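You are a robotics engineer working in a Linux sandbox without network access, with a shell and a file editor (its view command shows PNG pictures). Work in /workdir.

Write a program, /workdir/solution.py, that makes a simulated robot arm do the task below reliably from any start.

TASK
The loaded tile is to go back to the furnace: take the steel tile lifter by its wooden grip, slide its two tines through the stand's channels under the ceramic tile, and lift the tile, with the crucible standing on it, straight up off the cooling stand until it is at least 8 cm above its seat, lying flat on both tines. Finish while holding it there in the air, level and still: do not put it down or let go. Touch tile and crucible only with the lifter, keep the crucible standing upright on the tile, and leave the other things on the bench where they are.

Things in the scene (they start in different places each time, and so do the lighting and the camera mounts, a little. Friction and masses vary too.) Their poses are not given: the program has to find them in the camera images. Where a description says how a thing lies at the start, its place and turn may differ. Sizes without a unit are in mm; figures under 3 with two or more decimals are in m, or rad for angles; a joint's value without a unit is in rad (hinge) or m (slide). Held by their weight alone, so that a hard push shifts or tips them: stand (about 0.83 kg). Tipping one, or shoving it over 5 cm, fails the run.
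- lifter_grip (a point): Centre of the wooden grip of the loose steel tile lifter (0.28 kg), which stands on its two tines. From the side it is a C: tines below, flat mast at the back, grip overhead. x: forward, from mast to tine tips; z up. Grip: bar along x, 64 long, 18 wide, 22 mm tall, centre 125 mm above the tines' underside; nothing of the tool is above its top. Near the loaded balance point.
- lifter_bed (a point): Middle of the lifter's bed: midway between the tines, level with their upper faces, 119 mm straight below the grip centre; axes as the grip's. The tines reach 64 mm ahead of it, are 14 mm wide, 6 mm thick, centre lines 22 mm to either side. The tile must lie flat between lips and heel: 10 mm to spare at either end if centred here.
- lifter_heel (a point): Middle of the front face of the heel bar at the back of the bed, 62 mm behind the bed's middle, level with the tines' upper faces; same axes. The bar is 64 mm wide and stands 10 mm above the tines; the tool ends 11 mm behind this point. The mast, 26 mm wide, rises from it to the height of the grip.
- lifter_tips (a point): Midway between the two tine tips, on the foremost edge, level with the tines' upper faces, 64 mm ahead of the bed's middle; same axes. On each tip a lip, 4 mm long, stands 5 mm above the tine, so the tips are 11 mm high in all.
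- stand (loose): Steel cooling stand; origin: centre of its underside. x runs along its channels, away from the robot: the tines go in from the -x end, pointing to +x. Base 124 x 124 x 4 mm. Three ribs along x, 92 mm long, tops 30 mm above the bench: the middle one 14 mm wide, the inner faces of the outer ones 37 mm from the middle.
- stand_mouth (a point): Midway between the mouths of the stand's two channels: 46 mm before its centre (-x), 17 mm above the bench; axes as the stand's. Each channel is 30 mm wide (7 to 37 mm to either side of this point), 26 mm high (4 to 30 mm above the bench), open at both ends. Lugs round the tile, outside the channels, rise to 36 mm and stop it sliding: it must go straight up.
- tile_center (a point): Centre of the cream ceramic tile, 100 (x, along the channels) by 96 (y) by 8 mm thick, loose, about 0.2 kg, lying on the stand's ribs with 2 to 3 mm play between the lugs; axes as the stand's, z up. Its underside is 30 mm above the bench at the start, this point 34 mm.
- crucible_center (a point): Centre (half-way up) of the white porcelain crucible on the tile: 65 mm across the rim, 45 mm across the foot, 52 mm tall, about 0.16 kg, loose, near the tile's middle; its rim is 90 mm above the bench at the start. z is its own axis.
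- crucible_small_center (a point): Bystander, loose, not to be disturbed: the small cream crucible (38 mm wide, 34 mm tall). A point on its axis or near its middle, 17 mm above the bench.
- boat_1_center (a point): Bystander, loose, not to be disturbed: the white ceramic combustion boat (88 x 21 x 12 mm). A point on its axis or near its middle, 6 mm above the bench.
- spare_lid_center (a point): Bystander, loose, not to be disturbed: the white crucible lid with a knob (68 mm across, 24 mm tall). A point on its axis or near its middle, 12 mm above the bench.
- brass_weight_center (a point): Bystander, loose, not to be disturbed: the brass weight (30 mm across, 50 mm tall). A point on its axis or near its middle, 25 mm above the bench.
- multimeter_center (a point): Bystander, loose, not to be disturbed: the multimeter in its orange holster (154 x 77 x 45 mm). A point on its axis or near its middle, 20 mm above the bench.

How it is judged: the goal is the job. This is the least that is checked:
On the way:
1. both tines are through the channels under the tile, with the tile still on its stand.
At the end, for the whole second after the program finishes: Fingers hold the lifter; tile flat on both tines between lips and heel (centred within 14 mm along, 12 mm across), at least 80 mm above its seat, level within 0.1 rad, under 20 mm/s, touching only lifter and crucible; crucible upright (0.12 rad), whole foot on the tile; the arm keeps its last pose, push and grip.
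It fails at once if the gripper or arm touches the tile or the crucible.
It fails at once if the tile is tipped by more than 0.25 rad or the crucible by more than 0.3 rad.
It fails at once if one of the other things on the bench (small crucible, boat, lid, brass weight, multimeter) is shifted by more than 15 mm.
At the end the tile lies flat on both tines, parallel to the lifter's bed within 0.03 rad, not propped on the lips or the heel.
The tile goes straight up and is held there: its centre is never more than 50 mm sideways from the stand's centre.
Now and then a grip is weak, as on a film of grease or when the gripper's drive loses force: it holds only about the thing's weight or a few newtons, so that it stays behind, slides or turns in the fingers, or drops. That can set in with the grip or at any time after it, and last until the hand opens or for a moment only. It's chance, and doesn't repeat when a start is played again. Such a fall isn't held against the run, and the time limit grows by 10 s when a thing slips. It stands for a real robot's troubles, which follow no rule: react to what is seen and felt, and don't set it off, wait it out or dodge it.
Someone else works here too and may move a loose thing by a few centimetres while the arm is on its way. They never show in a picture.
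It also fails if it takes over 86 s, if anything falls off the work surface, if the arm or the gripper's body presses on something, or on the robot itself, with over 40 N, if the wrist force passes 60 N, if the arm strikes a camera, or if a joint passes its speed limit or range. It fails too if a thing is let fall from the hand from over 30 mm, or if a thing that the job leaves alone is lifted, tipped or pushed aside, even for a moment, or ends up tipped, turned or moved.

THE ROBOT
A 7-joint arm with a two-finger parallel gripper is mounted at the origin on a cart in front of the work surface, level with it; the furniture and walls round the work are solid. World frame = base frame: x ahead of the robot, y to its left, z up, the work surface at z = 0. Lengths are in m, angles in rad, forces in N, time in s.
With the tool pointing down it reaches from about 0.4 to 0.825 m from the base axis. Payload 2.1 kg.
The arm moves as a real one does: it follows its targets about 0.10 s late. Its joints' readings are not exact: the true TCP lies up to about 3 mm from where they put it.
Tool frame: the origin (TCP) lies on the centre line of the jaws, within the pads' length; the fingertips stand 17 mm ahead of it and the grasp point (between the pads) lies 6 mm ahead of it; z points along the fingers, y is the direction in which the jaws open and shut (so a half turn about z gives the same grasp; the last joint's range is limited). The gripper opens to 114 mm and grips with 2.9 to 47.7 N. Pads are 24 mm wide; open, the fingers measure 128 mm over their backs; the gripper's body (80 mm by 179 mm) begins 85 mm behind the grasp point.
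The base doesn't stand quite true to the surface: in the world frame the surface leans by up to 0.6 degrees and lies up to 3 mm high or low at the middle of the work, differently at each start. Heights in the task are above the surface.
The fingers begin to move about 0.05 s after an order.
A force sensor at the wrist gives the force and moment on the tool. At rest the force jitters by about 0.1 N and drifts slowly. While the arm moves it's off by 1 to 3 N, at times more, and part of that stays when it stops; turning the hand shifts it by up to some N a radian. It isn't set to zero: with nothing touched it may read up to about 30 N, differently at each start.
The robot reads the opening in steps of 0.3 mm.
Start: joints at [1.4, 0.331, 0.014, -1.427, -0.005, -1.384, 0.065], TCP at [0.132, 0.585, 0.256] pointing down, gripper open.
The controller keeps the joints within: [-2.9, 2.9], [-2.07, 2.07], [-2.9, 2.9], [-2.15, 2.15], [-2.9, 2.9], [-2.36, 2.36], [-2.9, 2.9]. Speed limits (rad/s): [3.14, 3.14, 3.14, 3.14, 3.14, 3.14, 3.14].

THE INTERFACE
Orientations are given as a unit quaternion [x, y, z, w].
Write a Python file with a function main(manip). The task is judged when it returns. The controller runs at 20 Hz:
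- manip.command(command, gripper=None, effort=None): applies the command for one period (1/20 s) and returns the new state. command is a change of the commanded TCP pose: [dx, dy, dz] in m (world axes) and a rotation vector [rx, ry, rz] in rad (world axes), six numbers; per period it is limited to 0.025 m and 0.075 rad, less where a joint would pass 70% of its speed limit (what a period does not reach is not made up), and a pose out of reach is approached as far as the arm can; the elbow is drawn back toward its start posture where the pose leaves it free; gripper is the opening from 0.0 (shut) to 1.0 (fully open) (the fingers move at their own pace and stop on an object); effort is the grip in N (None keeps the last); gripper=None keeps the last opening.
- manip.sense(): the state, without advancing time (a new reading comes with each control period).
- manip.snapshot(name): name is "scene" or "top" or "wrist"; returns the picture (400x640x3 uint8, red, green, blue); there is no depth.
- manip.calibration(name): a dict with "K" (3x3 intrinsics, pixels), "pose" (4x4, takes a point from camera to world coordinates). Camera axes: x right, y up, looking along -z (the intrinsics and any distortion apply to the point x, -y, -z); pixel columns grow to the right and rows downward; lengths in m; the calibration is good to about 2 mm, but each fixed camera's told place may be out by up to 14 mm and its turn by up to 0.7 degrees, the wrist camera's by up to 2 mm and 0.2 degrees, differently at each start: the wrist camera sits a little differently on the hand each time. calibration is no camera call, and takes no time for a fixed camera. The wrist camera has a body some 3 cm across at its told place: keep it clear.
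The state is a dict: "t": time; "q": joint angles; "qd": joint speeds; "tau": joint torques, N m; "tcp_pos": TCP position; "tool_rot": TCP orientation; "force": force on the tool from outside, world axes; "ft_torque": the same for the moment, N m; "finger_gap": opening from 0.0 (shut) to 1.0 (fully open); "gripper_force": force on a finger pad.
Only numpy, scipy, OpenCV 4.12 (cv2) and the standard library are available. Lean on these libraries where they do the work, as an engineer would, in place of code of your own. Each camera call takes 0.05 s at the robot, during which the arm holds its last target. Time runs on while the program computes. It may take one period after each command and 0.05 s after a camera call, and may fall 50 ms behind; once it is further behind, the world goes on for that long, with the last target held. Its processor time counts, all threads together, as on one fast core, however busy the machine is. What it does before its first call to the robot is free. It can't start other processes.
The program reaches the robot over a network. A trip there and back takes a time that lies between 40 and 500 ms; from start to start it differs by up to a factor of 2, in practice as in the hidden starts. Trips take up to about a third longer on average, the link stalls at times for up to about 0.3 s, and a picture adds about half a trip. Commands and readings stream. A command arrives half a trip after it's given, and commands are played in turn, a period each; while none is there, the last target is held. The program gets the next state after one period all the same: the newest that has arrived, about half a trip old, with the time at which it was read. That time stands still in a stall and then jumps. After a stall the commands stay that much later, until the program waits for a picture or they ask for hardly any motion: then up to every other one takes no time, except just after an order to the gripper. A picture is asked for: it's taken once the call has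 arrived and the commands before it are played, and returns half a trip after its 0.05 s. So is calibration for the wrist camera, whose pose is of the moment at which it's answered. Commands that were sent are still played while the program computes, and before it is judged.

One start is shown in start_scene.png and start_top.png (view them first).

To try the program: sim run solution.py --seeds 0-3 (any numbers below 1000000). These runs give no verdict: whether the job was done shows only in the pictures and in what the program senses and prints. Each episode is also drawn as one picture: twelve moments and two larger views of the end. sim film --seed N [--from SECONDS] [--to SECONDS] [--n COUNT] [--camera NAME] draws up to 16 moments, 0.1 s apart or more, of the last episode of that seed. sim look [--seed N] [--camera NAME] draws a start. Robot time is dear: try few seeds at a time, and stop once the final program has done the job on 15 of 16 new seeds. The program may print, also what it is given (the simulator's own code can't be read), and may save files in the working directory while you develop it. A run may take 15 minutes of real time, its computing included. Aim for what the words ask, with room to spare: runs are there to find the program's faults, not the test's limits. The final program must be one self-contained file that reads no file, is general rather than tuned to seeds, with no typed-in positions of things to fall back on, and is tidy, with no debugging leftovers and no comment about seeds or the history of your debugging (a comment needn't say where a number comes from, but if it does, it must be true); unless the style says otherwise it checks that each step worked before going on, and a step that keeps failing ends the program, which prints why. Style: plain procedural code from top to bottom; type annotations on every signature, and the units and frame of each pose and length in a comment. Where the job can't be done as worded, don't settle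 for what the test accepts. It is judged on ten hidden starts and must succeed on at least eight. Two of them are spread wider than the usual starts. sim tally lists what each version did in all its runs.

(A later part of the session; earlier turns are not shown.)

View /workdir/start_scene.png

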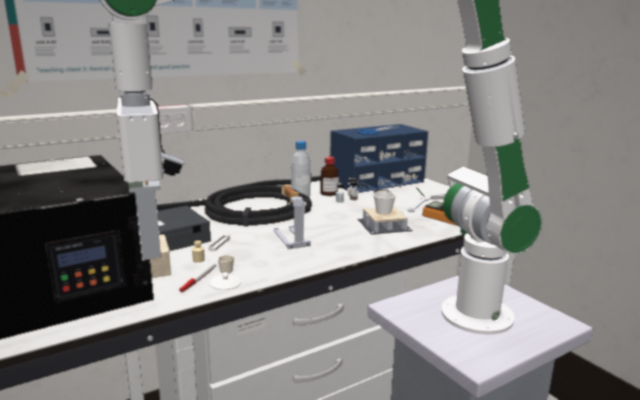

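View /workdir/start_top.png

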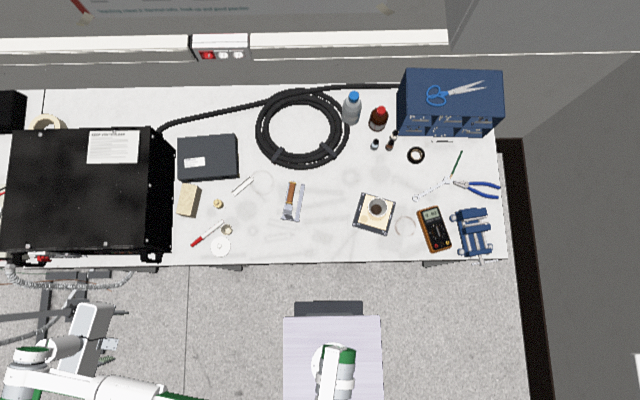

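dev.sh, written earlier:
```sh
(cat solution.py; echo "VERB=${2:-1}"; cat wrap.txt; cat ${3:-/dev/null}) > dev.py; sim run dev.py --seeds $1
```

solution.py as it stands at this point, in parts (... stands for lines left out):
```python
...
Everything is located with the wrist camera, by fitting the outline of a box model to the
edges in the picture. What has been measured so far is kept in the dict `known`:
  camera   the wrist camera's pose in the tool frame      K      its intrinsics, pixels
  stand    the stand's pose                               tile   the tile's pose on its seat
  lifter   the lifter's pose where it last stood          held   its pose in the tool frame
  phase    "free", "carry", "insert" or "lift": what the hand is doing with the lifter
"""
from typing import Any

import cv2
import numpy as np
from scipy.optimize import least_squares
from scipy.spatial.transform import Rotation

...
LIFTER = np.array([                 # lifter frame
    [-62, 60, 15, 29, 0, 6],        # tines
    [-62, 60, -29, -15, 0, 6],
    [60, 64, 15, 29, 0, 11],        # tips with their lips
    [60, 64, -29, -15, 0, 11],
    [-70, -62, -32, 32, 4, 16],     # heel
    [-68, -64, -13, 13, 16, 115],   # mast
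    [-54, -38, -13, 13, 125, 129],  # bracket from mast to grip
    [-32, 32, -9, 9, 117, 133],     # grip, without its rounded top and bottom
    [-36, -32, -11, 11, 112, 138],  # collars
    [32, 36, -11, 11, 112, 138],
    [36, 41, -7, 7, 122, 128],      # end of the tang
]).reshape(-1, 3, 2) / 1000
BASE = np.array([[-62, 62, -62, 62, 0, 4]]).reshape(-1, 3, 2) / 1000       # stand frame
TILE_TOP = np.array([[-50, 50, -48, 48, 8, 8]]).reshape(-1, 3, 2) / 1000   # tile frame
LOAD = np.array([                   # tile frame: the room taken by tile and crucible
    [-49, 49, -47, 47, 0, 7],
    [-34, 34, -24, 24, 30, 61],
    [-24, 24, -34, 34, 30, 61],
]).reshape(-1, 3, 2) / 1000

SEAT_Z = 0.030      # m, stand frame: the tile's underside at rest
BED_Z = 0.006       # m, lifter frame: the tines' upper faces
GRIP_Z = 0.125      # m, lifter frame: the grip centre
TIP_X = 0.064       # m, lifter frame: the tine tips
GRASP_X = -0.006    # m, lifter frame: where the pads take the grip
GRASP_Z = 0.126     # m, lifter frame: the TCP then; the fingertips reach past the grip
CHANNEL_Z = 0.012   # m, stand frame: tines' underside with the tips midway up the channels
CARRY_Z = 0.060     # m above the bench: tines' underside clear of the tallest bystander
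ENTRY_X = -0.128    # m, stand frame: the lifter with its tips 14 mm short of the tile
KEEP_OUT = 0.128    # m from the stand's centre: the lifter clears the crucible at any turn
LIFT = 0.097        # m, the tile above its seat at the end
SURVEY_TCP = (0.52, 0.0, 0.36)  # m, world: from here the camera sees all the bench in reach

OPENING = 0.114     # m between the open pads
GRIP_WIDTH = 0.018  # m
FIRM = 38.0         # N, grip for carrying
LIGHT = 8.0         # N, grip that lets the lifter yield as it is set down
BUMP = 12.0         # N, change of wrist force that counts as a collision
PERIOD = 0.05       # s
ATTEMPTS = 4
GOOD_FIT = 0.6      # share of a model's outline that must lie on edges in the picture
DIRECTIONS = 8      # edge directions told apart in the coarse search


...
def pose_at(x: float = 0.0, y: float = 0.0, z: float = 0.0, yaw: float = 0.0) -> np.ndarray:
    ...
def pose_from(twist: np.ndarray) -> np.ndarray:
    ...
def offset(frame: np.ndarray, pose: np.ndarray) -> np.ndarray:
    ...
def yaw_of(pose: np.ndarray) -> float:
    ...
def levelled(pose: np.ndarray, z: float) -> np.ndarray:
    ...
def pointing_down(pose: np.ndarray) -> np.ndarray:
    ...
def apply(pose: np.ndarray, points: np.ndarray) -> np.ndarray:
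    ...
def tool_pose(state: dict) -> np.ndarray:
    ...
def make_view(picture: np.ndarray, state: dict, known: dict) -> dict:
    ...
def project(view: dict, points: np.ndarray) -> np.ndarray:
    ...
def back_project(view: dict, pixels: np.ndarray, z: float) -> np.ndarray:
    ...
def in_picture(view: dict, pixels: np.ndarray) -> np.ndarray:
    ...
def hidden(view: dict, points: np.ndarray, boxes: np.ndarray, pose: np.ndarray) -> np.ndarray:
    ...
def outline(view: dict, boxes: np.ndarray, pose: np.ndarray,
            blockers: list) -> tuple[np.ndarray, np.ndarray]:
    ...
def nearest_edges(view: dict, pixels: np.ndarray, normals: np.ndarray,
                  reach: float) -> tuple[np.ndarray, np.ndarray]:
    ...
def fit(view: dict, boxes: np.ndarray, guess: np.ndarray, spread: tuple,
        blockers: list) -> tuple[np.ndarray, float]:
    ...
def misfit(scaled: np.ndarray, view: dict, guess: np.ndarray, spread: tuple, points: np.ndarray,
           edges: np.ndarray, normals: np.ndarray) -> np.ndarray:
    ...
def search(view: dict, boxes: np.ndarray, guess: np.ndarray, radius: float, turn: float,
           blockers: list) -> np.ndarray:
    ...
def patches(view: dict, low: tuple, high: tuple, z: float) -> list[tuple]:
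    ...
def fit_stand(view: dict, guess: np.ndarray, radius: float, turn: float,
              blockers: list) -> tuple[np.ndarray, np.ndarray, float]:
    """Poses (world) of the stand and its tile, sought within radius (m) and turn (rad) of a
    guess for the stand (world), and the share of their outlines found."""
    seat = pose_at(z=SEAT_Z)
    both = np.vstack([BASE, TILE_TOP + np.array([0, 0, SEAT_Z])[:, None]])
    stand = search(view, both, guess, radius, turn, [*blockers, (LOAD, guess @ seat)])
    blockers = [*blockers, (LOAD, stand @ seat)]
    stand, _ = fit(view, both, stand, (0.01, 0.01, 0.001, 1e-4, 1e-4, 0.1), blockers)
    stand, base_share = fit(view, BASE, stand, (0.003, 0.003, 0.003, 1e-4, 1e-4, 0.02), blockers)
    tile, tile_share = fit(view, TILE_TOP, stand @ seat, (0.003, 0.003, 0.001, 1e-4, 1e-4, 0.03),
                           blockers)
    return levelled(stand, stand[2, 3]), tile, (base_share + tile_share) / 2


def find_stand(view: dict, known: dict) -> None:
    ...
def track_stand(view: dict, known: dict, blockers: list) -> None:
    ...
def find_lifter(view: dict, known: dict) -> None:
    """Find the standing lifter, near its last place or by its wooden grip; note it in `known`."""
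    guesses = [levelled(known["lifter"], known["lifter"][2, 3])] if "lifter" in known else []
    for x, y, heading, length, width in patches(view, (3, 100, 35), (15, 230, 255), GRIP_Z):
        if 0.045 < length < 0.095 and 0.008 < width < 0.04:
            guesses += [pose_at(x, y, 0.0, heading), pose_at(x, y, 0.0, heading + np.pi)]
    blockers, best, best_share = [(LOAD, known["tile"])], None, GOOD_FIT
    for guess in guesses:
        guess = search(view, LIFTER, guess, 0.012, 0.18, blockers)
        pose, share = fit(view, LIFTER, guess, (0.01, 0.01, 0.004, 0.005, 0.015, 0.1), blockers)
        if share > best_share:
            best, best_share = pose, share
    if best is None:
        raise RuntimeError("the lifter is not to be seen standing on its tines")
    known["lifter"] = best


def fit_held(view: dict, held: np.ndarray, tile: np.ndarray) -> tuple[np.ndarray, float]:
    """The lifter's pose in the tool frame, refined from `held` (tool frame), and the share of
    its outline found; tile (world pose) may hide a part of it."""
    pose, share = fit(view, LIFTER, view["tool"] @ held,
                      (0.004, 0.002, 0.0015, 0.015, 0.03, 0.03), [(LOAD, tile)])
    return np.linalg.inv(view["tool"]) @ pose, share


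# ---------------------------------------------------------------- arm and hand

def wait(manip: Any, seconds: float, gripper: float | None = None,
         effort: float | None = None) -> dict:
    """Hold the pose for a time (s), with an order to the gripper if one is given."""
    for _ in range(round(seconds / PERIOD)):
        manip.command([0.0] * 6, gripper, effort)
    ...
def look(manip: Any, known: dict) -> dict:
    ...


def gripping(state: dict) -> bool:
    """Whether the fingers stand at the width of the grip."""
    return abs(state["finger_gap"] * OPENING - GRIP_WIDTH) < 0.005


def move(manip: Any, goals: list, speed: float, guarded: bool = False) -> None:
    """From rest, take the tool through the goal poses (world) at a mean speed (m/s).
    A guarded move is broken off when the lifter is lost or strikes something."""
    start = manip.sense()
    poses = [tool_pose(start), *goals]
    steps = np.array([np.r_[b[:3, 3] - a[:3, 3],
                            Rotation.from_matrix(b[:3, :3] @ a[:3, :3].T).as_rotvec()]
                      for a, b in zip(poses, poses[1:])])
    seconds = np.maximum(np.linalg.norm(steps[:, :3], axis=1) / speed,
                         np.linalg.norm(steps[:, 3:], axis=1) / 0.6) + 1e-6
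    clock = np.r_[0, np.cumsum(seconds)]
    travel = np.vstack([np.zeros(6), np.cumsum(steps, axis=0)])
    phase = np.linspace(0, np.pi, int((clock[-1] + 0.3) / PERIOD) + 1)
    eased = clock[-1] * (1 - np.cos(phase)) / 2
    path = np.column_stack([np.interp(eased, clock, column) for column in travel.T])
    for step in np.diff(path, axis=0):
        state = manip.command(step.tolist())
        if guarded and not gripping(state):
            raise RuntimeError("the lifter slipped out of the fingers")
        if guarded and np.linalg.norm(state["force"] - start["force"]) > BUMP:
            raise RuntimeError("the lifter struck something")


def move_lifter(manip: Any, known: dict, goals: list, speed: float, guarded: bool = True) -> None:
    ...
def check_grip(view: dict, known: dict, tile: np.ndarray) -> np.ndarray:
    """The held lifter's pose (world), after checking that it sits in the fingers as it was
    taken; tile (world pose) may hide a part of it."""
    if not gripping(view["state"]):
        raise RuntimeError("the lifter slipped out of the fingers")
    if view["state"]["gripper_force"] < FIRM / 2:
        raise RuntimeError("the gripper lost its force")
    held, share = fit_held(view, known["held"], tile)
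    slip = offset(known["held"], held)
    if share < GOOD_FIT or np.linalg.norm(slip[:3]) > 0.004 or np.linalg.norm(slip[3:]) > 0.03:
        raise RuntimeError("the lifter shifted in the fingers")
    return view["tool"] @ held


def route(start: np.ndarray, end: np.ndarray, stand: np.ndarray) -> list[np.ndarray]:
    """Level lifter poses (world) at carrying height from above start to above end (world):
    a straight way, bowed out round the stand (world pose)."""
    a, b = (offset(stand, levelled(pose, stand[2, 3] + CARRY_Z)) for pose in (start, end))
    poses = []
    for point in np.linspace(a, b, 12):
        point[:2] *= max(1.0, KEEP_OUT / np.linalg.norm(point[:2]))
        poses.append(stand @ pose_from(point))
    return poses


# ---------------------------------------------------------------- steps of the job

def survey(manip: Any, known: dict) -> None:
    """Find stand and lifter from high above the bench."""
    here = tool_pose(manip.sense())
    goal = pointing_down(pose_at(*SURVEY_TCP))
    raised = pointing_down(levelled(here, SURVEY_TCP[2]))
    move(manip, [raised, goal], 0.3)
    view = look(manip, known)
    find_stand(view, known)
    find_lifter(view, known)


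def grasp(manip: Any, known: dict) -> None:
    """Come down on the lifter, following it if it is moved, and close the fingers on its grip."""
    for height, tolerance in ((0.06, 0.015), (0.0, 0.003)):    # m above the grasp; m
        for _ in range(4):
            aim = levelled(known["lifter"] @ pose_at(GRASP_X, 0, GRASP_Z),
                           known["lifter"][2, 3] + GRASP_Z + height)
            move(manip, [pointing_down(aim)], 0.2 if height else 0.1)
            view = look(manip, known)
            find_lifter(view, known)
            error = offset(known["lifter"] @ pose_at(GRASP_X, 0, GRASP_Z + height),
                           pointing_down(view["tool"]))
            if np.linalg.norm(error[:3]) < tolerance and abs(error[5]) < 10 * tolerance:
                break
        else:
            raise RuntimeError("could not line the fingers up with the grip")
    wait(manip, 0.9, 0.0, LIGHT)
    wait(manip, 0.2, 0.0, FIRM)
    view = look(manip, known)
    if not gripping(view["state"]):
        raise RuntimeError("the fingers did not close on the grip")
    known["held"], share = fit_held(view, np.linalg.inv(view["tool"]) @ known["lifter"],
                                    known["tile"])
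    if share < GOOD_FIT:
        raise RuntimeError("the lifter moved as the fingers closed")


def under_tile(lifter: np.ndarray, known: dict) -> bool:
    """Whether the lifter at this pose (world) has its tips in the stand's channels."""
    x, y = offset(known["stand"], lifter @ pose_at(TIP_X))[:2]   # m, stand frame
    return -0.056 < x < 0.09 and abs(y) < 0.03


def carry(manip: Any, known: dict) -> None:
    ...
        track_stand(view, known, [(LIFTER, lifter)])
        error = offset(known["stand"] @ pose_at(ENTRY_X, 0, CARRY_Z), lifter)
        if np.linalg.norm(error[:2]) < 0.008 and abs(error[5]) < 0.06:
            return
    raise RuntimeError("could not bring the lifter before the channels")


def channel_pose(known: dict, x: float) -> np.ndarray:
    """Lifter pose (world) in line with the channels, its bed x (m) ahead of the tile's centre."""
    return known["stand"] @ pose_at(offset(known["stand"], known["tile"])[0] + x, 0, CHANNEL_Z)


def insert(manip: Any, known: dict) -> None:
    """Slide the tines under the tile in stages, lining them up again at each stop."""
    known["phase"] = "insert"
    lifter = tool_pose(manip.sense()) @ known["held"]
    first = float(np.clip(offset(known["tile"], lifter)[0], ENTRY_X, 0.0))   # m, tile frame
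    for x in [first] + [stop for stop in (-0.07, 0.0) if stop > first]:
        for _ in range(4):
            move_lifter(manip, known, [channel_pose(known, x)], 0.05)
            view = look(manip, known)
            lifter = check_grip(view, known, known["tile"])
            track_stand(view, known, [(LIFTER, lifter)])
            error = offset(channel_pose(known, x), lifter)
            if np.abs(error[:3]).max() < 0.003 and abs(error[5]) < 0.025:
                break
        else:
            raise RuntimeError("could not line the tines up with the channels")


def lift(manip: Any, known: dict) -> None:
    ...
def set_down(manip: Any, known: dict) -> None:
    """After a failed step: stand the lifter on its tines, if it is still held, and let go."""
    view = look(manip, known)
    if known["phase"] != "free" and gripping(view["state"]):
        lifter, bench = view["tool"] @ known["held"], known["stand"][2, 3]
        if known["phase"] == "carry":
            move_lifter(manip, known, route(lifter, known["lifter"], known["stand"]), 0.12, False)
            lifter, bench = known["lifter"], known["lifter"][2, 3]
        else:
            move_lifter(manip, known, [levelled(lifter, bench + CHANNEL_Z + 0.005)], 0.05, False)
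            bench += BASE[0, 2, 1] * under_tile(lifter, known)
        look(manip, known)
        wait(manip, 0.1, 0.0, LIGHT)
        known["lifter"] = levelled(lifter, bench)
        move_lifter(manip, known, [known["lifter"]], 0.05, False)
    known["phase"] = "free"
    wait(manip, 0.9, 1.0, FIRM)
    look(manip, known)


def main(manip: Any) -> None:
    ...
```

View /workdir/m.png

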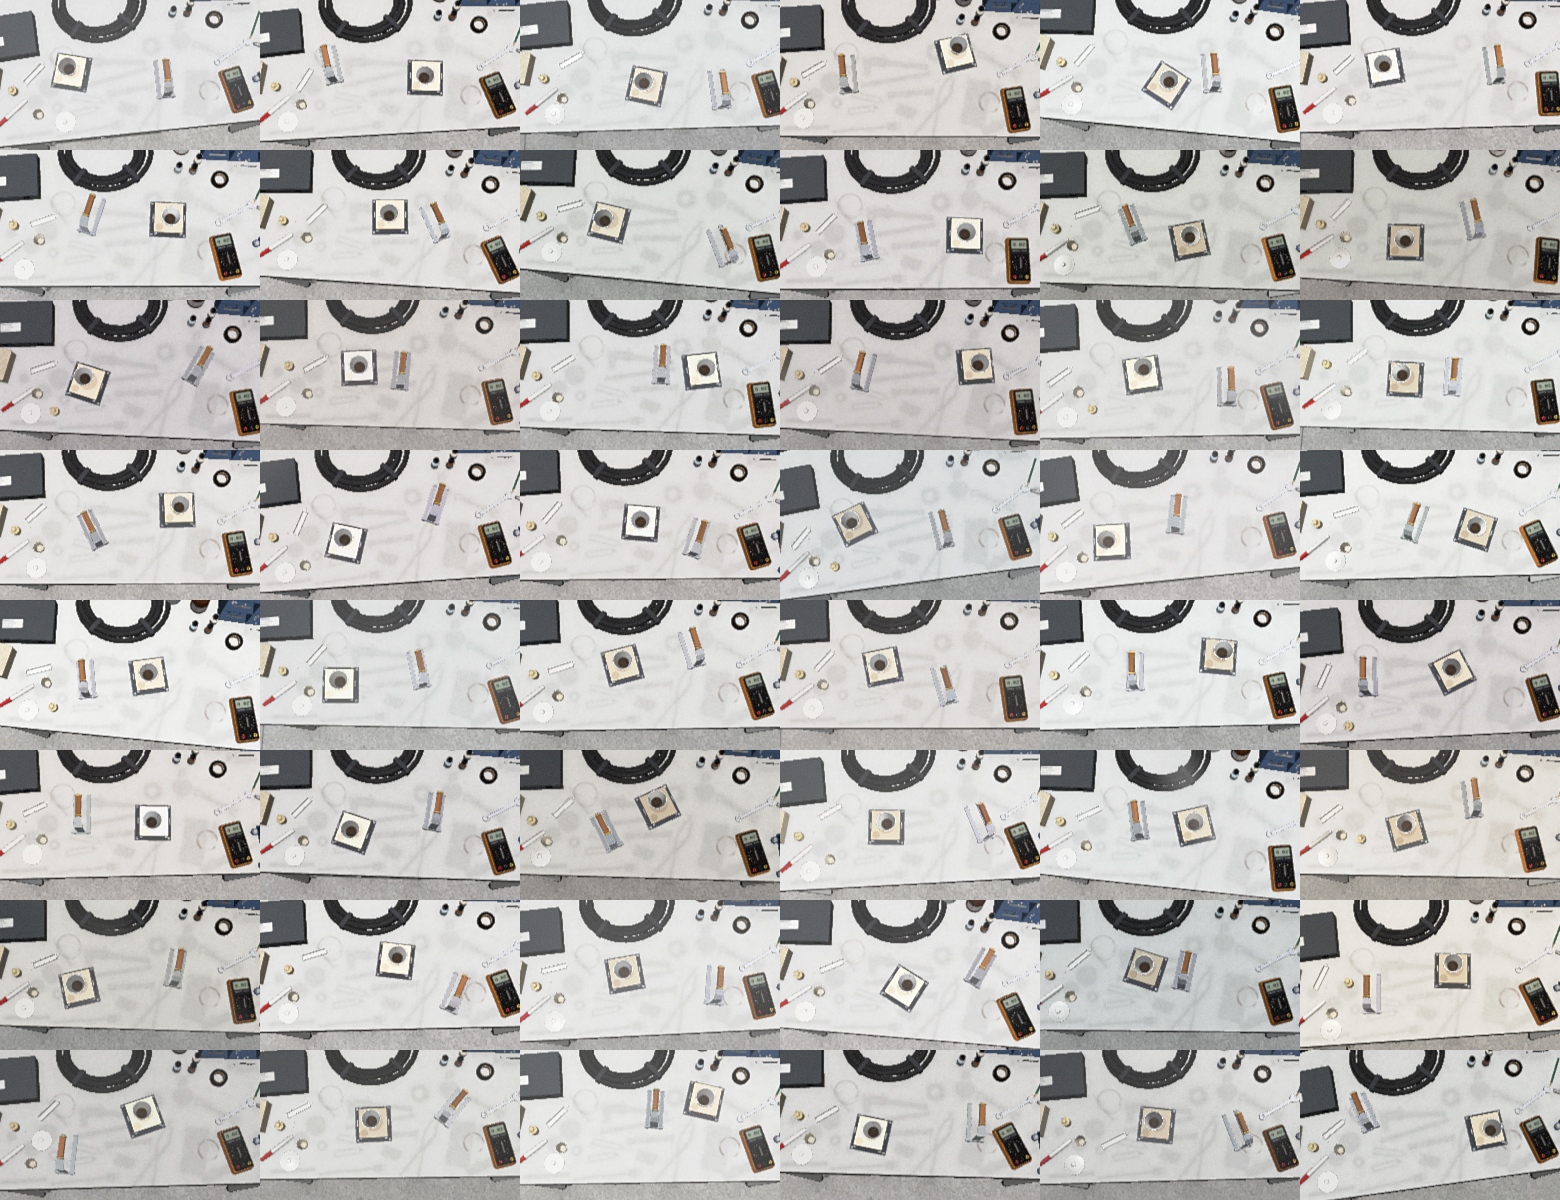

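```bash
cd /workdir; cat > ed.py <<'E'
s=open('solution.py').read()
def R(a,b):
    global s
    assert s.count(a)==1,a
    s=s.replace(a,b)
R('GRASP_X = -0.006    # m, lifter frame: where the pads take the grip','GRASP_X = -0.011    # m, lifter frame: where the pads take the grip, over the loaded balance')
R('BUMP = 12.0 ','BUMP = 8.0  ')
R('(0.52, 0.0, 0.36)','(0.51, 0.0, 0.36)')
R('''        if guarded and np.linalg.norm(state["force"] - start["force"]) > BUMP:''','''        if guarded and np.linalg.norm(wrist_force(state) - wrist_force(start)) > BUMP:''')
R('''def move(manip''','''def wrist_force(state: dict) -> np.ndarray:
    """Force on the tool (N) in the tool frame, where the sensor's offset stays the same."""
    return Rotation.from_quat(state["tool_rot"]).apply(state["force"], inverse=True)


def move(manip''')
a=s.index('def fit_held'); b=s.index('# ---------------------------------------------------------------- arm')
s=s[:a]+'''def fit_held(view: dict, known: dict, tile: np.ndarray) -> tuple[np.ndarray, float]:
    """Pose (world) of the lifter in the fingers, where it can only slide and pitch between
    the pads, and the share of its outline found; tile (world pose) may hide a part of it."""
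    return fit(view, LIFTER, view["tool"] @ known["held"],
               (0.002, 0.0005, 0.0015, 0.003, 0.015, 0.003), [(LOAD, tile)])


'''+s[b:]
R('''    held, share = fit_held(view, known["held"], tile)
    slip = offset(known["held"], held)
''','''    lifter, share = fit_held(view, known, tile)
    slip = offset(view["tool"] @ known["held"], lifter)
''')
R('    return view["tool"] @ held\n','    return lifter\n')
R('''    known["held"], share = fit_held(view, np.linalg.inv(view["tool"]) @ known["lifter"],
                                    known["tile"])
    if share < GOOD_FIT:
        raise RuntimeError("the lifter moved as the fingers closed")
''','''    lifter, share = fit(view, LIFTER, known["lifter"], (0.003, 0.003, 0.001, 0.02, 0.01, 0.02),
                        [(LOAD, known["tile"])])
    if share < GOOD_FIT:
        raise RuntimeError("the lifter moved as the fingers closed")
    known["held"] = np.linalg.inv(view["tool"]) @ lifter
    if under_tile(lifter, known):
        track_stand(view, known, [(LIFTER, lifter)])
''')
a=s.index('def under_tile'); b=s.index('def carry'); ut=s[a:b]; s=s[:a]+s[b:]
R('def route(',ut+'def route(')
a=s.index('def channel_pose'); b=s.index('def insert'); ut=s[a:b]; s=s[:a]+s[b:]
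R('def route(',ut+'def route(')
R('(0.01, 0.01, 0.004, 0.005, 0.015, 0.1)','(0.01, 0.01, 0.004, 0.015, 0.015, 0.1)')
a=s.index('def survey'); b=s.index('def grasp')
s=s[:a]+'''def survey(manip: Any, known: dict) -> None:
    """Find stand and lifter from high above the bench. A lifter that was just let go is first
    sought from straight above the hand."""
    raised = pointing_down(levelled(tool_pose(manip.sense()), SURVEY_TCP[2]))
    if "lifter" in known:
        move(manip, [pose_at(z=-0.1) @ raised], 0.15)
        with suppress(RuntimeError):
            find_lifter(look(manip, known), known)
            return
    move(manip, [raised, pointing_down(pose_at(*SURVEY_TCP))], 0.3)
    view = look(manip, known)
    find_stand(view, known)
    find_lifter(view, known)


'''+s[b:]
R('from typing','from contextlib import suppress\nfrom typing')
R('''    tile, tile_share = fit(view, TILE_TOP, stand @ seat, (0.003, 0.003, 0.001, 1e-4, 1e-4, 0.03),
                           blockers)
''','''    tile = search(view, TILE_TOP, stand @ seat, 0.008, 0.0, blockers)
    tile, tile_share = fit(view, TILE_TOP, tile, (0.005, 0.005, 0.001, 1e-4, 1e-4, 0.03), blockers)
''')
R('''        else:
            move_lifter(manip, known, [levelled(lifter, bench + CHANNEL_Z + 0.005)], 0.05, False)
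            bench +=''','''        else:
            if lifter[2, 3] > bench + SEAT_Z:
                move_lifter(manip, known, [levelled(lifter, bench + SEAT_Z)], 0.06, False)
            bench +=''')
R('''        move_lifter(manip, known, [known["lifter"]], 0.05, False)''','''        move_lifter(manip, known, [known["lifter"]], 0.04, False)''')
R('''[channel_pose(known, x)], 0.05)''','''[channel_pose(known, x)], 0.06)''')
open('solution.py','w').write(s)
s=open('wrap.txt').read()
R("h,sh=fit_held(v,k['held'],t)","h,sh=fit_held(v,k,t); h=np.linalg.inv(v['tool'])@h")
open('wrap.txt','w').write(s)
E
python3 ed.py; sh dev.sh 102; sh dev.sh 104; sh dev.sh 119
```

```text
seed 102: ran (59.82 s, 4.09 s of it while the program computed)
  peaks (forces smoothed over 0.04 s; joint_speed as a share of its limit): {'wrist_N': 18.14, 'joint_speed': 0.22}; upsets: ['lifter was moved 26 mm at 5.0 s']
  printed:
    #0 t=3.6 free tcp [513.3   0.1 360.8] F [ 8.9 -5.8 -1.1] M [-36.8 -31.5 -45.2] gap 114.0 gf 0.0 q4 -1.38
        lifter [ 460.2 -187.3   -2.1    1.6   -7.7   97.1] [1.0, 1.0, 1.0, 0.95, 0.66] stand [ 473.    57.8   -2.5 -229.1]
    #1 t=6.0 free tcp [ 448.2 -188.6  182.5] F [ 8.9 -6.1 -1.1] M [-44.1 -31.7 -47.3] gap 114.0 gf 0.0 q4 -1.78
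        lifter [ 433.1 -179.8   -3.5    3.1   -4.9   97.4] [0.6, 0.87, 0.59] stand [ 473.    57.8   -2.5 -229.1]
    #2 t=7.3 free tcp [ 421.4 -182.4  182.9] F [ 8.9 -5.6 -1. ] M [-30.2 -33.9 -45.4] gap 114.0 gf 0.0 q4 -1.85
        lifter [ 433.6 -180.9   -4.3   -2.5   -6.3   94.7] [0.87, 0.87, 0.66] stand [ 473.    57.8   -2.5 -229.1]
    #3 t=9.0 free tcp [ 420.6 -181.1  121.3] F [ 8.4 -5.7 -0.6] M [-38.5 -41.4 -47.2] gap 114.0 gf 0.0 q4 -1.93
        lifter [ 433.5 -180.    -2.4   -1.4   13.    94.6] [0.81, 0.8, 0.62] stand [ 473.    57.8   -2.5 -229.1]
    #4 t=10.0 free tcp [ 423.8 -180.8  123.8] F [ 8.7 -5.4 -1. ] M [-36.8 -32.4 -44.8] gap 114.0 gf 0.0 q4 -1.93
        lifter [ 432.8 -180.3   -4.2    0.5   -2.2   92.4] [0.82, 0.8, 0.64] stand [ 473.    57.8   -2.5 -229.1]
    #5 t=11.0 free tcp [ 422.  -181.5  122.1] F [ 8.8 -5.6 -0.9] M [-34.5 -37.3 -46.6] gap 114.0 gf 0.0 q4 -1.94
        lifter [ 433.  -179.9   -4.3    1.7   -3.7   95.2] [0.85, 0.84, 0.65] stand [ 473.    57.8   -2.5 -229.1]
    #6 t=13.0 free tcp [ 421.7 -181.3  121.9] F [ 8.8 -5.3 -1.4] M [ 45.9 -50.3 -45. ] gap 17.8 gf 38.0 q4 -1.94
    #7 t=14.7 carry tcp [ 423.  -180.9  182.7] F [ 8.9 -5.7 -4. ] M [-29.6 -68.2 -49.8] gap 17.8 gf 38.0 q4 -1.86
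        slip [ 0.1 -0.3 -1.5 -2.6  5.1  1. ] 0.82 in stand [  15.5 -240.9   57.    -3.6    4.2  325.5]
    #8 t=18.0 carry tcp [338.   89.5 184. ] F [ 8.8 -6.  -4.1] M [-44.9 -81.8 -30.3] gap 17.8 gf 38.0 q4 -2.12
        slip [ 0.  -0.2 -1.8 -1.7  4.5 -0.9] 0.78 in stand [-128.5   -0.1   58.    -1.5    5.1   -1.2]
        stand [ 473.8   58.7   -2.7 -231.7] tile [-0.  -0.9 29.  -2.9] [1.0, 1.0]
    #9 t=19.7 insert tcp [339.5  90.6 136.2] F [ 9.1 -5.8 -3.7] M [-39.4 -78.  -32.7] gap 17.8 gf 38.0 q4 -2.15
        slip [  2.5  -0.3  -0.8  -2.  -12.2   0.2] 0.82 in stand [-125.2   -0.3   11.3   -2.3  -12.7    1. ]
        stand [ 473.4   59.2   -2.8 -230.6] tile [-0.  -0.9 29.  -2.5] [0.96, 1.0]
    #10 t=20.7 insert tcp [338.6  90.9 135.8] F [ 8.9 -6.  -3.8] M [-41.1 -74.3 -30.9] gap 17.8 gf 38.0 q4 -2.15
        slip [  2.5  -0.3  -0.9  -2.4 -12.2   0.7] 0.81 in stand [-125.8   -0.4   11.    -2.4  -11.9    0.4]
        stand [ 473.5   59.1   -3.  -231.8] tile [-0.1 -0.9 29.  -1.9] [0.96, 1.0]
    #11 t=22.6 insert tcp [395.4  77.7 135.9] F [ 9.  -5.6 -4.3] M [-42.3 -72.5 -28.7] gap 17.8 gf 38.0 q4 -2.03
        slip [ 0.3 -0.3 -1.6 -2.7  3.7  0.8] 0.76 in stand [-69.7  -0.3  10.5  -2.5   3.7   0.8]
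        stand [ 473.3   58.9   -3.  -231.2] tile [-0.4 -0.8 28.6  0.6] [0.95, 1.0]
    #12 t=24.7 insert tcp [463.6  61.7 135.3] F [ 9.  -6.1 -3.9] M [-43.  -65.1 -33. ] gap 17.8 gf 38.0 q4 -1.89
        slip [-0.1 -0.  -2.  -1.   5.5 -0.3] 0.65 in stand [-0.1  0.2  9.5 -1.9  6.4 -0. ]
        stand [ 473.3   57.9   -3.4 -230.4] tile [-0.6 -0.9 29.2  0.1] [0.95, 1.0]
    #13 t=26.9 lift tcp [464.1  61.3 152.3] F [ 9.1 -6.2 -7.5] M [-19.  -86.3 -29.8] gap 17.8 gf 38.0 q4 -1.88
        slip [  2.2  -0.   -1.   -1.5 -10.3   0.2] 0.62 in stand [  3.    1.3  27.9  -0.1 -13.   -0. ]
    #14 t=29.4 lift tcp [463.   61.4 244.1] F [ 9. -6. -8.] M [-33.3 -55.3 -35.2] gap 17.8 gf 38.0 q4 -1.75
        slip [-0.2  0.  -2.  -0.9  6.1 -0.7] 0.58 in stand [ -1.    0.8 118.7  -1.4   7.2  -2. ]
    attempt 1 failed: the lifter shifted in the fingers
    #15 t=30.0 lift tcp [463.3  61.4 244.5] F [ 9.3 -5.8 -8. ] M [-36.9 -42.6 -33.2] gap 17.8 gf 38.0 q4 -1.75
    #16 t=32.3 lift tcp [462.7  61.4 152.7] F [ 8.8 -6.  -7.9] M [-34.5 -48.4 -28.2] gap 17.8 gf 38.0 q4 -1.89
    #17 t=34.8 free tcp [463.2  61.3 127.2] F [ 9.  -6.3 -1.1] M [-38.9 -32.1 -34.7] gap 114.0 gf 0.0 q4 -1.92
    #18 t=36.5 free tcp [463.1  61.3 260. ] F [ 9.1 -5.9 -1. ] M [-34.1 -33.7 -29.1] gap 114.0 gf 0.0 q4 -1.74
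        lifter [ 474.9   57.6   -1.1    4.1    1.1 -229.2] [0.82, 0.6, 0.86] stand [ 473.3   57.9   -3.4 -230.4]
    #19 t=37.9 free tcp [464.7  59.8 185.6] F [ 8.7 -5.9 -1.1] M [-36.7 -35.  -32. ] gap 114.0 gf 0.0 q4 -1.85
        lifter [ 476.6   57.     3.8    1.2   11.9 -226.1] [0.78, 0.61, 0.79] stand [ 473.3   57.9   -3.4 -230.4]
    #20 t=39.4 free tcp [467.3  58.9 129.7] F [ 8.9 -5.9 -1.1] M [-34.2 -31.1 -31.2] gap 114.0 gf 0.0 q4 -1.92
        lifter [ 475.7   57.9    0.     2.8   -8.5 -227.3] [0.81, 0.59, 0.77] stand [ 473.3   57.9   -3.4 -230.4]
    #21 t=40.5 free tcp [463.6  60.  125.4] F [ 9.  -5.9 -1.2] M [-31.9 -36.6 -30.1] gap 114.0 gf 0.0 q4 -1.93
        lifter [ 475.6   58.2   -0.3    4.9   -8.2 -227.1] [0.77, 0.51, 0.73] stand [ 473.3   57.9   -3.4 -230.4]
    #22 t=42.3 free tcp [463.8  60.4 126. ] F [ 8.8 -6.1 -1.2] M [ -9.9 -63.  -56.2] gap 18.1 gf 9.9 q4 -1.93
        stand [ 473.1   58.1   -3.2 -230.1] tile [-1.1 -0.7 29.1  3.9] [0.94, 0.99]
    #23 t=43.4 insert tcp [460.8  60.7 135.4] F [ 8.8 -6.2 -2.5] M [-52.9 -15.  -34.9] gap 18.1 gf 9.9 q4 -1.92
        slip [ 0.2 -0.1 -1.3 -1.9  2.1  0.7] 0.44 in stand [-1.4 -0.8 10.6 -2.7  3.3  1.1]
    attempt 2 failed: the gripper lost its force
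    #24 t=44.0 insert tcp [460.8  60.7 135.5] F [ 8.9 -6.2 -2.5] M [-82.2 -21.2 -35.1] gap 18.1 gf 9.9 q4 -1.92
    #25 t=44.5 insert tcp [460.8  60.7 135.5] F [ 8.9 -6.1 -2.3] M [-78.1 -18.6 -36. ] gap 18.1 gf 9.9 q4 -1.92
    #26 t=46.5 free tcp [463.   62.5 127.4] F [ 8.8 -6.  -0.9] M [-39.7 -39.1 -31.4] gap 114.0 gf 0.0 q4 -1.93
    #27 t=48.2 free tcp [461.   60.9 259.8] F [ 9.5 -5.9 -1.4] M [-33.  -38.7 -39.4] gap 114.0 gf 0.0 q4 -1.74
        lifter [ 478.4   57.7    0.1    3.4   -5.8 -222.5] [0.8, 0.61, 0.85] stand [ 473.1   58.1   -3.2 -230.1]
    #28 t=49.6 free tcp [467.3  60.  186.7] F [ 8.8 -6.2 -1.4] M [-39.1 -37.  -35.4] gap 114.0 gf 0.0 q4 -1.85
        lifter [ 478.7   57.6   -0.4    2.   -13.7 -222.3] [0.79, 0.57, 0.73] stand [ 473.1   58.1   -3.2 -230.1]
    #29 t=51.2 free tcp [466.3  59.9 125.5] F [ 8.9 -6.  -1. ] M [-39.8 -35.3 -32.5] gap 114.0 gf 0.0 q4 -1.93
        lifter [ 478.9   58.     0.     3.3  -11.4 -223.7] [0.77, 0.48, 0.71] stand [ 473.1   58.1   -3.2 -230.1]
    #30 t=53.1 free tcp [466.   59.8 125.3] F [ 8.9 -5.7 -1.3] M [-45.7 -53.7 -49.4] gap 17.8 gf 38.0 q4 -1.93
        stand [ 473.1   58.    -3.2 -230.6] tile [-0.9 -0.7 29.2  5.5] [0.94, 0.98]
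    #31 t=54.2 insert tcp [461.5  61.1 134.6] F [ 8.4 -6.2 -4. ] M [-34.2 -81.8 -38.3] gap 17.8 gf 38.0 q4 -1.92
        slip [-0.1  0.  -0.2 -0.1  0.3 -0.2] 0.74 in stand [-1.1  0.  11.7 -0.5  0.5  0.6]
        stand [ 473.3   58.1   -3.  -231.3] tile [-0.9 -0.6 29.2  6. ] [0.97, 1.0]
    #32 t=55.9 lift tcp [461.6  61.1 151. ] F [ 9.1 -5.8 -7.6] M [-32.7 -64.1 -23.9] gap 17.8 gf 38.0 q4 -1.90
        slip [-0.1 -0.  -0.1 -0.   1.6 -0.2] 0.71 in stand [-1.3 -0.  27.9 -0.1  1.7  1.6]
    #33 t=58.3 lift tcp [461.6  61.  243.9] F [ 8.9 -5.8 -8. ] M [-30.1 -51.3 -29.1] gap 17.8 gf 38.0 q4 -1.76
        slip [-0.4  0.  -0.2  0.1  3.4 -0.4] 0.69 in stand [ -1.5  -0.1 120.8   0.    3.5   0.8]
    holding the tile 101 mm above its seat
    end tile in lifter [ 0.3 -0.9  9.1 -2.4 -7.2  2.7] 0.98
    d/r228095.pkl
seed 102 drawn, picture: /workdir/pics/film_5_102.png
1 run
seed 104: ran (26.92 s, 1.54 s of it while the program computed)
  peaks (forces smoothed over 0.04 s; joint_speed as a share of its limit): {'wrist_N': 7.3, 'joint_speed': 0.22}
  printed:
    #0 t=3.7 free tcp [514.    0.2 363.4] F [ 0.1 -7.5  6.7] M [-54.7  95.5 107.1] gap 114.0 gf 0.0 q4 -1.38
        lifter [533.5 -99.9   0.2  -1.1  -4.  188.7] [1.0, 1.0, 1.0, 0.91, 0.73] stand [ 472.7   45.3    1.  -472.1]
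    #1 t=5.8 free tcp [ 521.8 -101.6  184.6] F [ 0.5 -7.3  6.9] M [-129.7   68.1   96.6] gap 114.0 gf 0.0 q4 -1.67
        lifter [ 530.7 -101.1   -1.6    1.1    0.7  179.8] [0.87, 0.88, 0.67] stand [ 472.7   45.3    1.  -472.1]
    #2 t=7.6 free tcp [ 519.5 -104.1  123.4] F [ 0.1 -7.6  6.6] M [-122.3   66.    97.8] gap 114.0 gf 0.0 q4 -1.76
        lifter [ 530.5 -101.9   -1.7    2.1   -1.5  178.9] [0.88, 0.07, 0.05, 0.81, 0.66] stand [ 472.7   45.3    1.  -472.1]
    #3 t=9.6 free tcp [ 519.7 -104.1  124.9] F [ 0.1 -7.9  6.7] M [-67.2  80.2 120.2] gap 17.8 gf 38.0 q4 -1.77
    #4 t=11.3 carry tcp [ 520.2 -104.   184.7] F [ 0.2 -7.5  3.8] M [-109.7   36.6   92.7] gap 17.8 gf 38.0 q4 -1.70
        slip [ 0.2 -0.1 -0.  -0.3 -1.9 -0.5] 0.88 in stand [ 118.9 -104.7   57.4    0.3   -2.4  650.4]
    #5 t=15.0 carry tcp [348.5 108.3 187. ] F [-1.5 -7.5  4.1] M [-72.5  92.4 138.1] gap 17.8 gf 38.0 q4 -2.08
        slip [ 0.1 -0.1 -0.3 -0.6 -1.9 -1.4] 0.86 in stand [-128.5   -0.3   59.5   -0.6   -1.2   -2.3]
        stand [ 473.4   46.4    1.2 -474.9] tile [ 1.4 -1.  28.9 -3.1] [1.0, 1.0]
    #6 t=16.9 insert tcp [351.  109.  139.3] F [-1.  -7.6  3.9] M [-69.2  96.5 142.8] gap 17.8 gf 38.0 q4 -2.13
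        slip [-0.  -0.1 -0.2 -0.9 -0.2 -1.5] 0.87 in stand [-126.7   -0.3   11.7   -1.1   -0.2   -0.5]
        stand [ 473.    46.6    1.3 -476.8] tile [ 1.4 -1.  28.9 -1.2] [1.0, 1.0]
    #7 t=18.9 insert tcp [402.5  83.  139.7] F [-1.1 -6.9  4. ] M [-74.3  88.5 131. ] gap 17.8 gf 38.0 q4 -2.03
        slip [-1.2 -0.1 -1.1 -0.3  5.9 -1.1] 0.8 in stand [-69.7   0.2  11.1   0.    5.7  -0.9]
        stand [ 472.9   46.2    0.9 -475.6] tile [ 0.7 -0.8 29.6 -0.6] [0.92, 0.94]
    #8 t=21.1 insert tcp [464.   50.6 139.1] F [-0.8 -7.6  4.2] M [-70.1  83.5 137.2] gap 17.8 gf 38.0 q4 -1.90
        slip [ 0.  -0.  -0.3 -0.5 -0.5 -0.5] 0.78 in stand [ 0.8  0.1 11.6 -0.4 -0.1 -0.5]
        stand [ 472.6   46.1    0.6 -473.9] tile [ 0.5 -1.1 29.2  2. ] [0.97, 0.93]
    #9 t=22.9 lift tcp [463.3  50.4 154.9] F [-1.5 -7.7 -0.6] M [-27.2 155.5 140.4] gap 17.8 gf 38.0 q4 -1.89
        slip [-0.3 -0.  -0.4 -0.3  1.5 -1. ] 0.8 in stand [ 0.1 -0.5 27.6 -1.5  2.7 -2.9]
    #10 t=25.4 lift tcp [464.6  50.7 247.8] F [-1.4 -7.3 -0.6] M [-33.6 144.1 139.8] gap 17.8 gf 38.0 q4 -1.75
        slip [-0.2 -0.1 -0.4 -0.5  0.9 -0.8] 0.8 in stand [  1.5   0.8 120.6   0.7  -0.7  -2.6]
    holding the tile 98 mm above its seat
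    end tile in lifter [-0.5 -0.8  6.5 -0.2  1.6  2.7] 0.93
    d/r228371.pkl
seed 104 drawn, picture: /workdir/pics/film_6_104.png
1 run
seed 119: ran (32.42 s, 1.87 s of it while the program computed)
  peaks (forces smoothed over 0.04 s; joint_speed as a share of its limit): {'wrist_N': 6.77, 'joint_speed': 0.21}; upsets: ['lifter was moved 27 mm at 5.6 s']
  printed:
    #0 t=3.9 free tcp [514.4   1.1 365.2] F [-7.6 -1.7 -1.7] M [   2.2 -176.9  144.7] gap 114.0 gf 0.0 q4 -1.38
        lifter [ 585.3 -155.2    2.3   -0.3   -0.2 -380.9] [0.99, 0.99, 1.0, 0.66, 0.75] stand [ 468.3  161.1   -0.1 -268.7]
    #1 t=6.3 free tcp [ 574.8 -151.2  186.4] F [-8.8 -1.6 -1.3] M [ -10.2 -195.7  173.9] gap 114.0 gf 0.0 q4 -1.50
        lifter [ 558.5 -160.8   -0.3    0.7   -6.9 -376.6] [0.52, 0.59, 0.84] stand [ 468.3  161.1   -0.1 -268.7]
    #2 t=7.7 free tcp [ 548.1 -157.6  186. ] F [-9.1 -1.9 -1.5] M [   1.6 -195.7  181. ] gap 114.0 gf 0.0 q4 -1.58
        lifter [ 561.7 -160.4    6.2    1.6   19.2 -374.6] [0.89, 0.62, 0.88] stand [ 468.3  161.1   -0.1 -268.7]
    #3 t=9.4 free tcp [ 552.9 -158.1  130.6] F [-8.8 -2.  -1.4] M [  -4.8 -187.1  167.7] gap 114.0 gf 0.0 q4 -1.64
        lifter [ 559.1 -161.1    1.8   -2.6   -9.  -376.2] [0.69, 0.57, 0.81] stand [ 468.3  161.1   -0.1 -268.7]
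    #4 t=10.7 free tcp [ 547.9 -156.6  128.6] F [-8.8 -2.  -1.7] M [  -7.8 -197.7  178.4] gap 114.0 gf 0.0 q4 -1.66
        lifter [ 558.5 -161.     0.    -1.7   -6.7 -378.1] [0.74, 0.59, 0.76] stand [ 468.3  161.1   -0.1 -268.7]
    #5 t=12.7 free tcp [ 547.9 -156.4  128.5] F [-8.6 -1.7 -1.9] M [ 125.4 -280.3  179.4] gap 17.8 gf 38.0 q4 -1.67
    #6 t=14.4 carry tcp [ 548.9 -156.5  189.1] F [-8.7 -1.6 -4.4] M [ -24.6 -234.   165.4] gap 17.8 gf 38.0 q4 -1.59
        slip [-0.  -0.3 -0.4 -1.2 -0.1 -0.3] 0.82 in stand [ 172.7 -287.    59.9   -1.3   -0.3 -107.9]
    #7 t=20.1 carry tcp [334.2 199.3 188.7] F [-8.2 -2.5 -4.3] M [  -9.6 -244.8  173.7] gap 17.8 gf 38.0 q4 -2.03
        slip [-0.  -0.2 -0.6 -0.2 -0.9 -0.9] 0.82 in stand [-128.7    0.3   59.2   -0.2   -0.5    0.6]
        stand [ 469.6  162.9    0.7 -270.8] tile [ 1.4 -1.  29.2 -3.5] [1.0, 1.0]
    #8 t=22.2 insert tcp [337.  199.9 141.1] F [-8.  -2.  -3.9] M [  -1.4 -221.5  163.8] gap 17.8 gf 38.0 q4 -2.09
        slip [ 0.5 -0.2 -0.3 -0.6 -4.3 -0.6] 0.82 in stand [-126.5   -1.    11.2   -1.8   -3.6   -0.6]
        stand [ 469.1  163.4    0.6 -271.7] tile [ 1.4 -0.9 29.1 -0.2] [0.97, 1.0]
    #9 t=24.2 insert tcp [393.8 185.1 142. ] F [-8.1 -1.7 -4.4] M [ -14.5 -235.5  152.3] gap 17.8 gf 38.0 q4 -1.98
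        slip [-0.7 -0.3 -1.1 -0.5  4.1 -0.2] 0.8 in stand [-68.2  -0.3  11.5   0.7   3.5  -2.7]
        stand [ 469.2  163.8    0.6 -270.2] tile [ 1.1 -1.  28.9  0. ] [0.9, 1.0]
    #10 t=26.5 insert tcp [459.9 167.3 141.5] F [-8.2 -2.1 -4.5] M [  -4.4 -234.1  160.7] gap 17.8 gf 38.0 q4 -1.85
        slip [-0.2 -0.2 -0.6  1.1  2.7 -0.4] 0.77 in stand [ 0.6 -0.1 11.3  1.3  3.  -0.1]
        stand [ 468.9  163.6    0.5 -268.8] tile [ 0.7 -1.  28.9  0.6] [0.97, 1.0]
    #11 t=28.4 lift tcp [460.4 167.8 157.4] F [-8.1 -2.  -7.5] M [  26.5 -222.3  166.1] gap 17.8 gf 38.0 q4 -1.83
        slip [ 0.  -0.2 -0.3  0.8  2.4 -0.7] 0.73 in stand [ 1.7  0.9 27.7  1.7  0.8 -0.9]
    #12 t=30.9 lift tcp [459.7 167.4 250.4] F [-8.6 -2.  -8.2] M [   6.9 -203.5  173.3] gap 17.8 gf 38.0 q4 -1.70
        slip [ 0.7 -0.2  0.1 -0.2 -2.9 -0.9] 0.74 in stand [  1.6   0.1 121.1  -0.7  -2.3  -1.7]
    holding the tile 96 mm above its seat
    end tile in lifter [-1.1 -1.3  3.7 -0.1  1.5 -0.9] 1.0
    d/r228712.pkl
seed 119 drawn, picture: /workdir/pics/film_7_119.png
1 run
```

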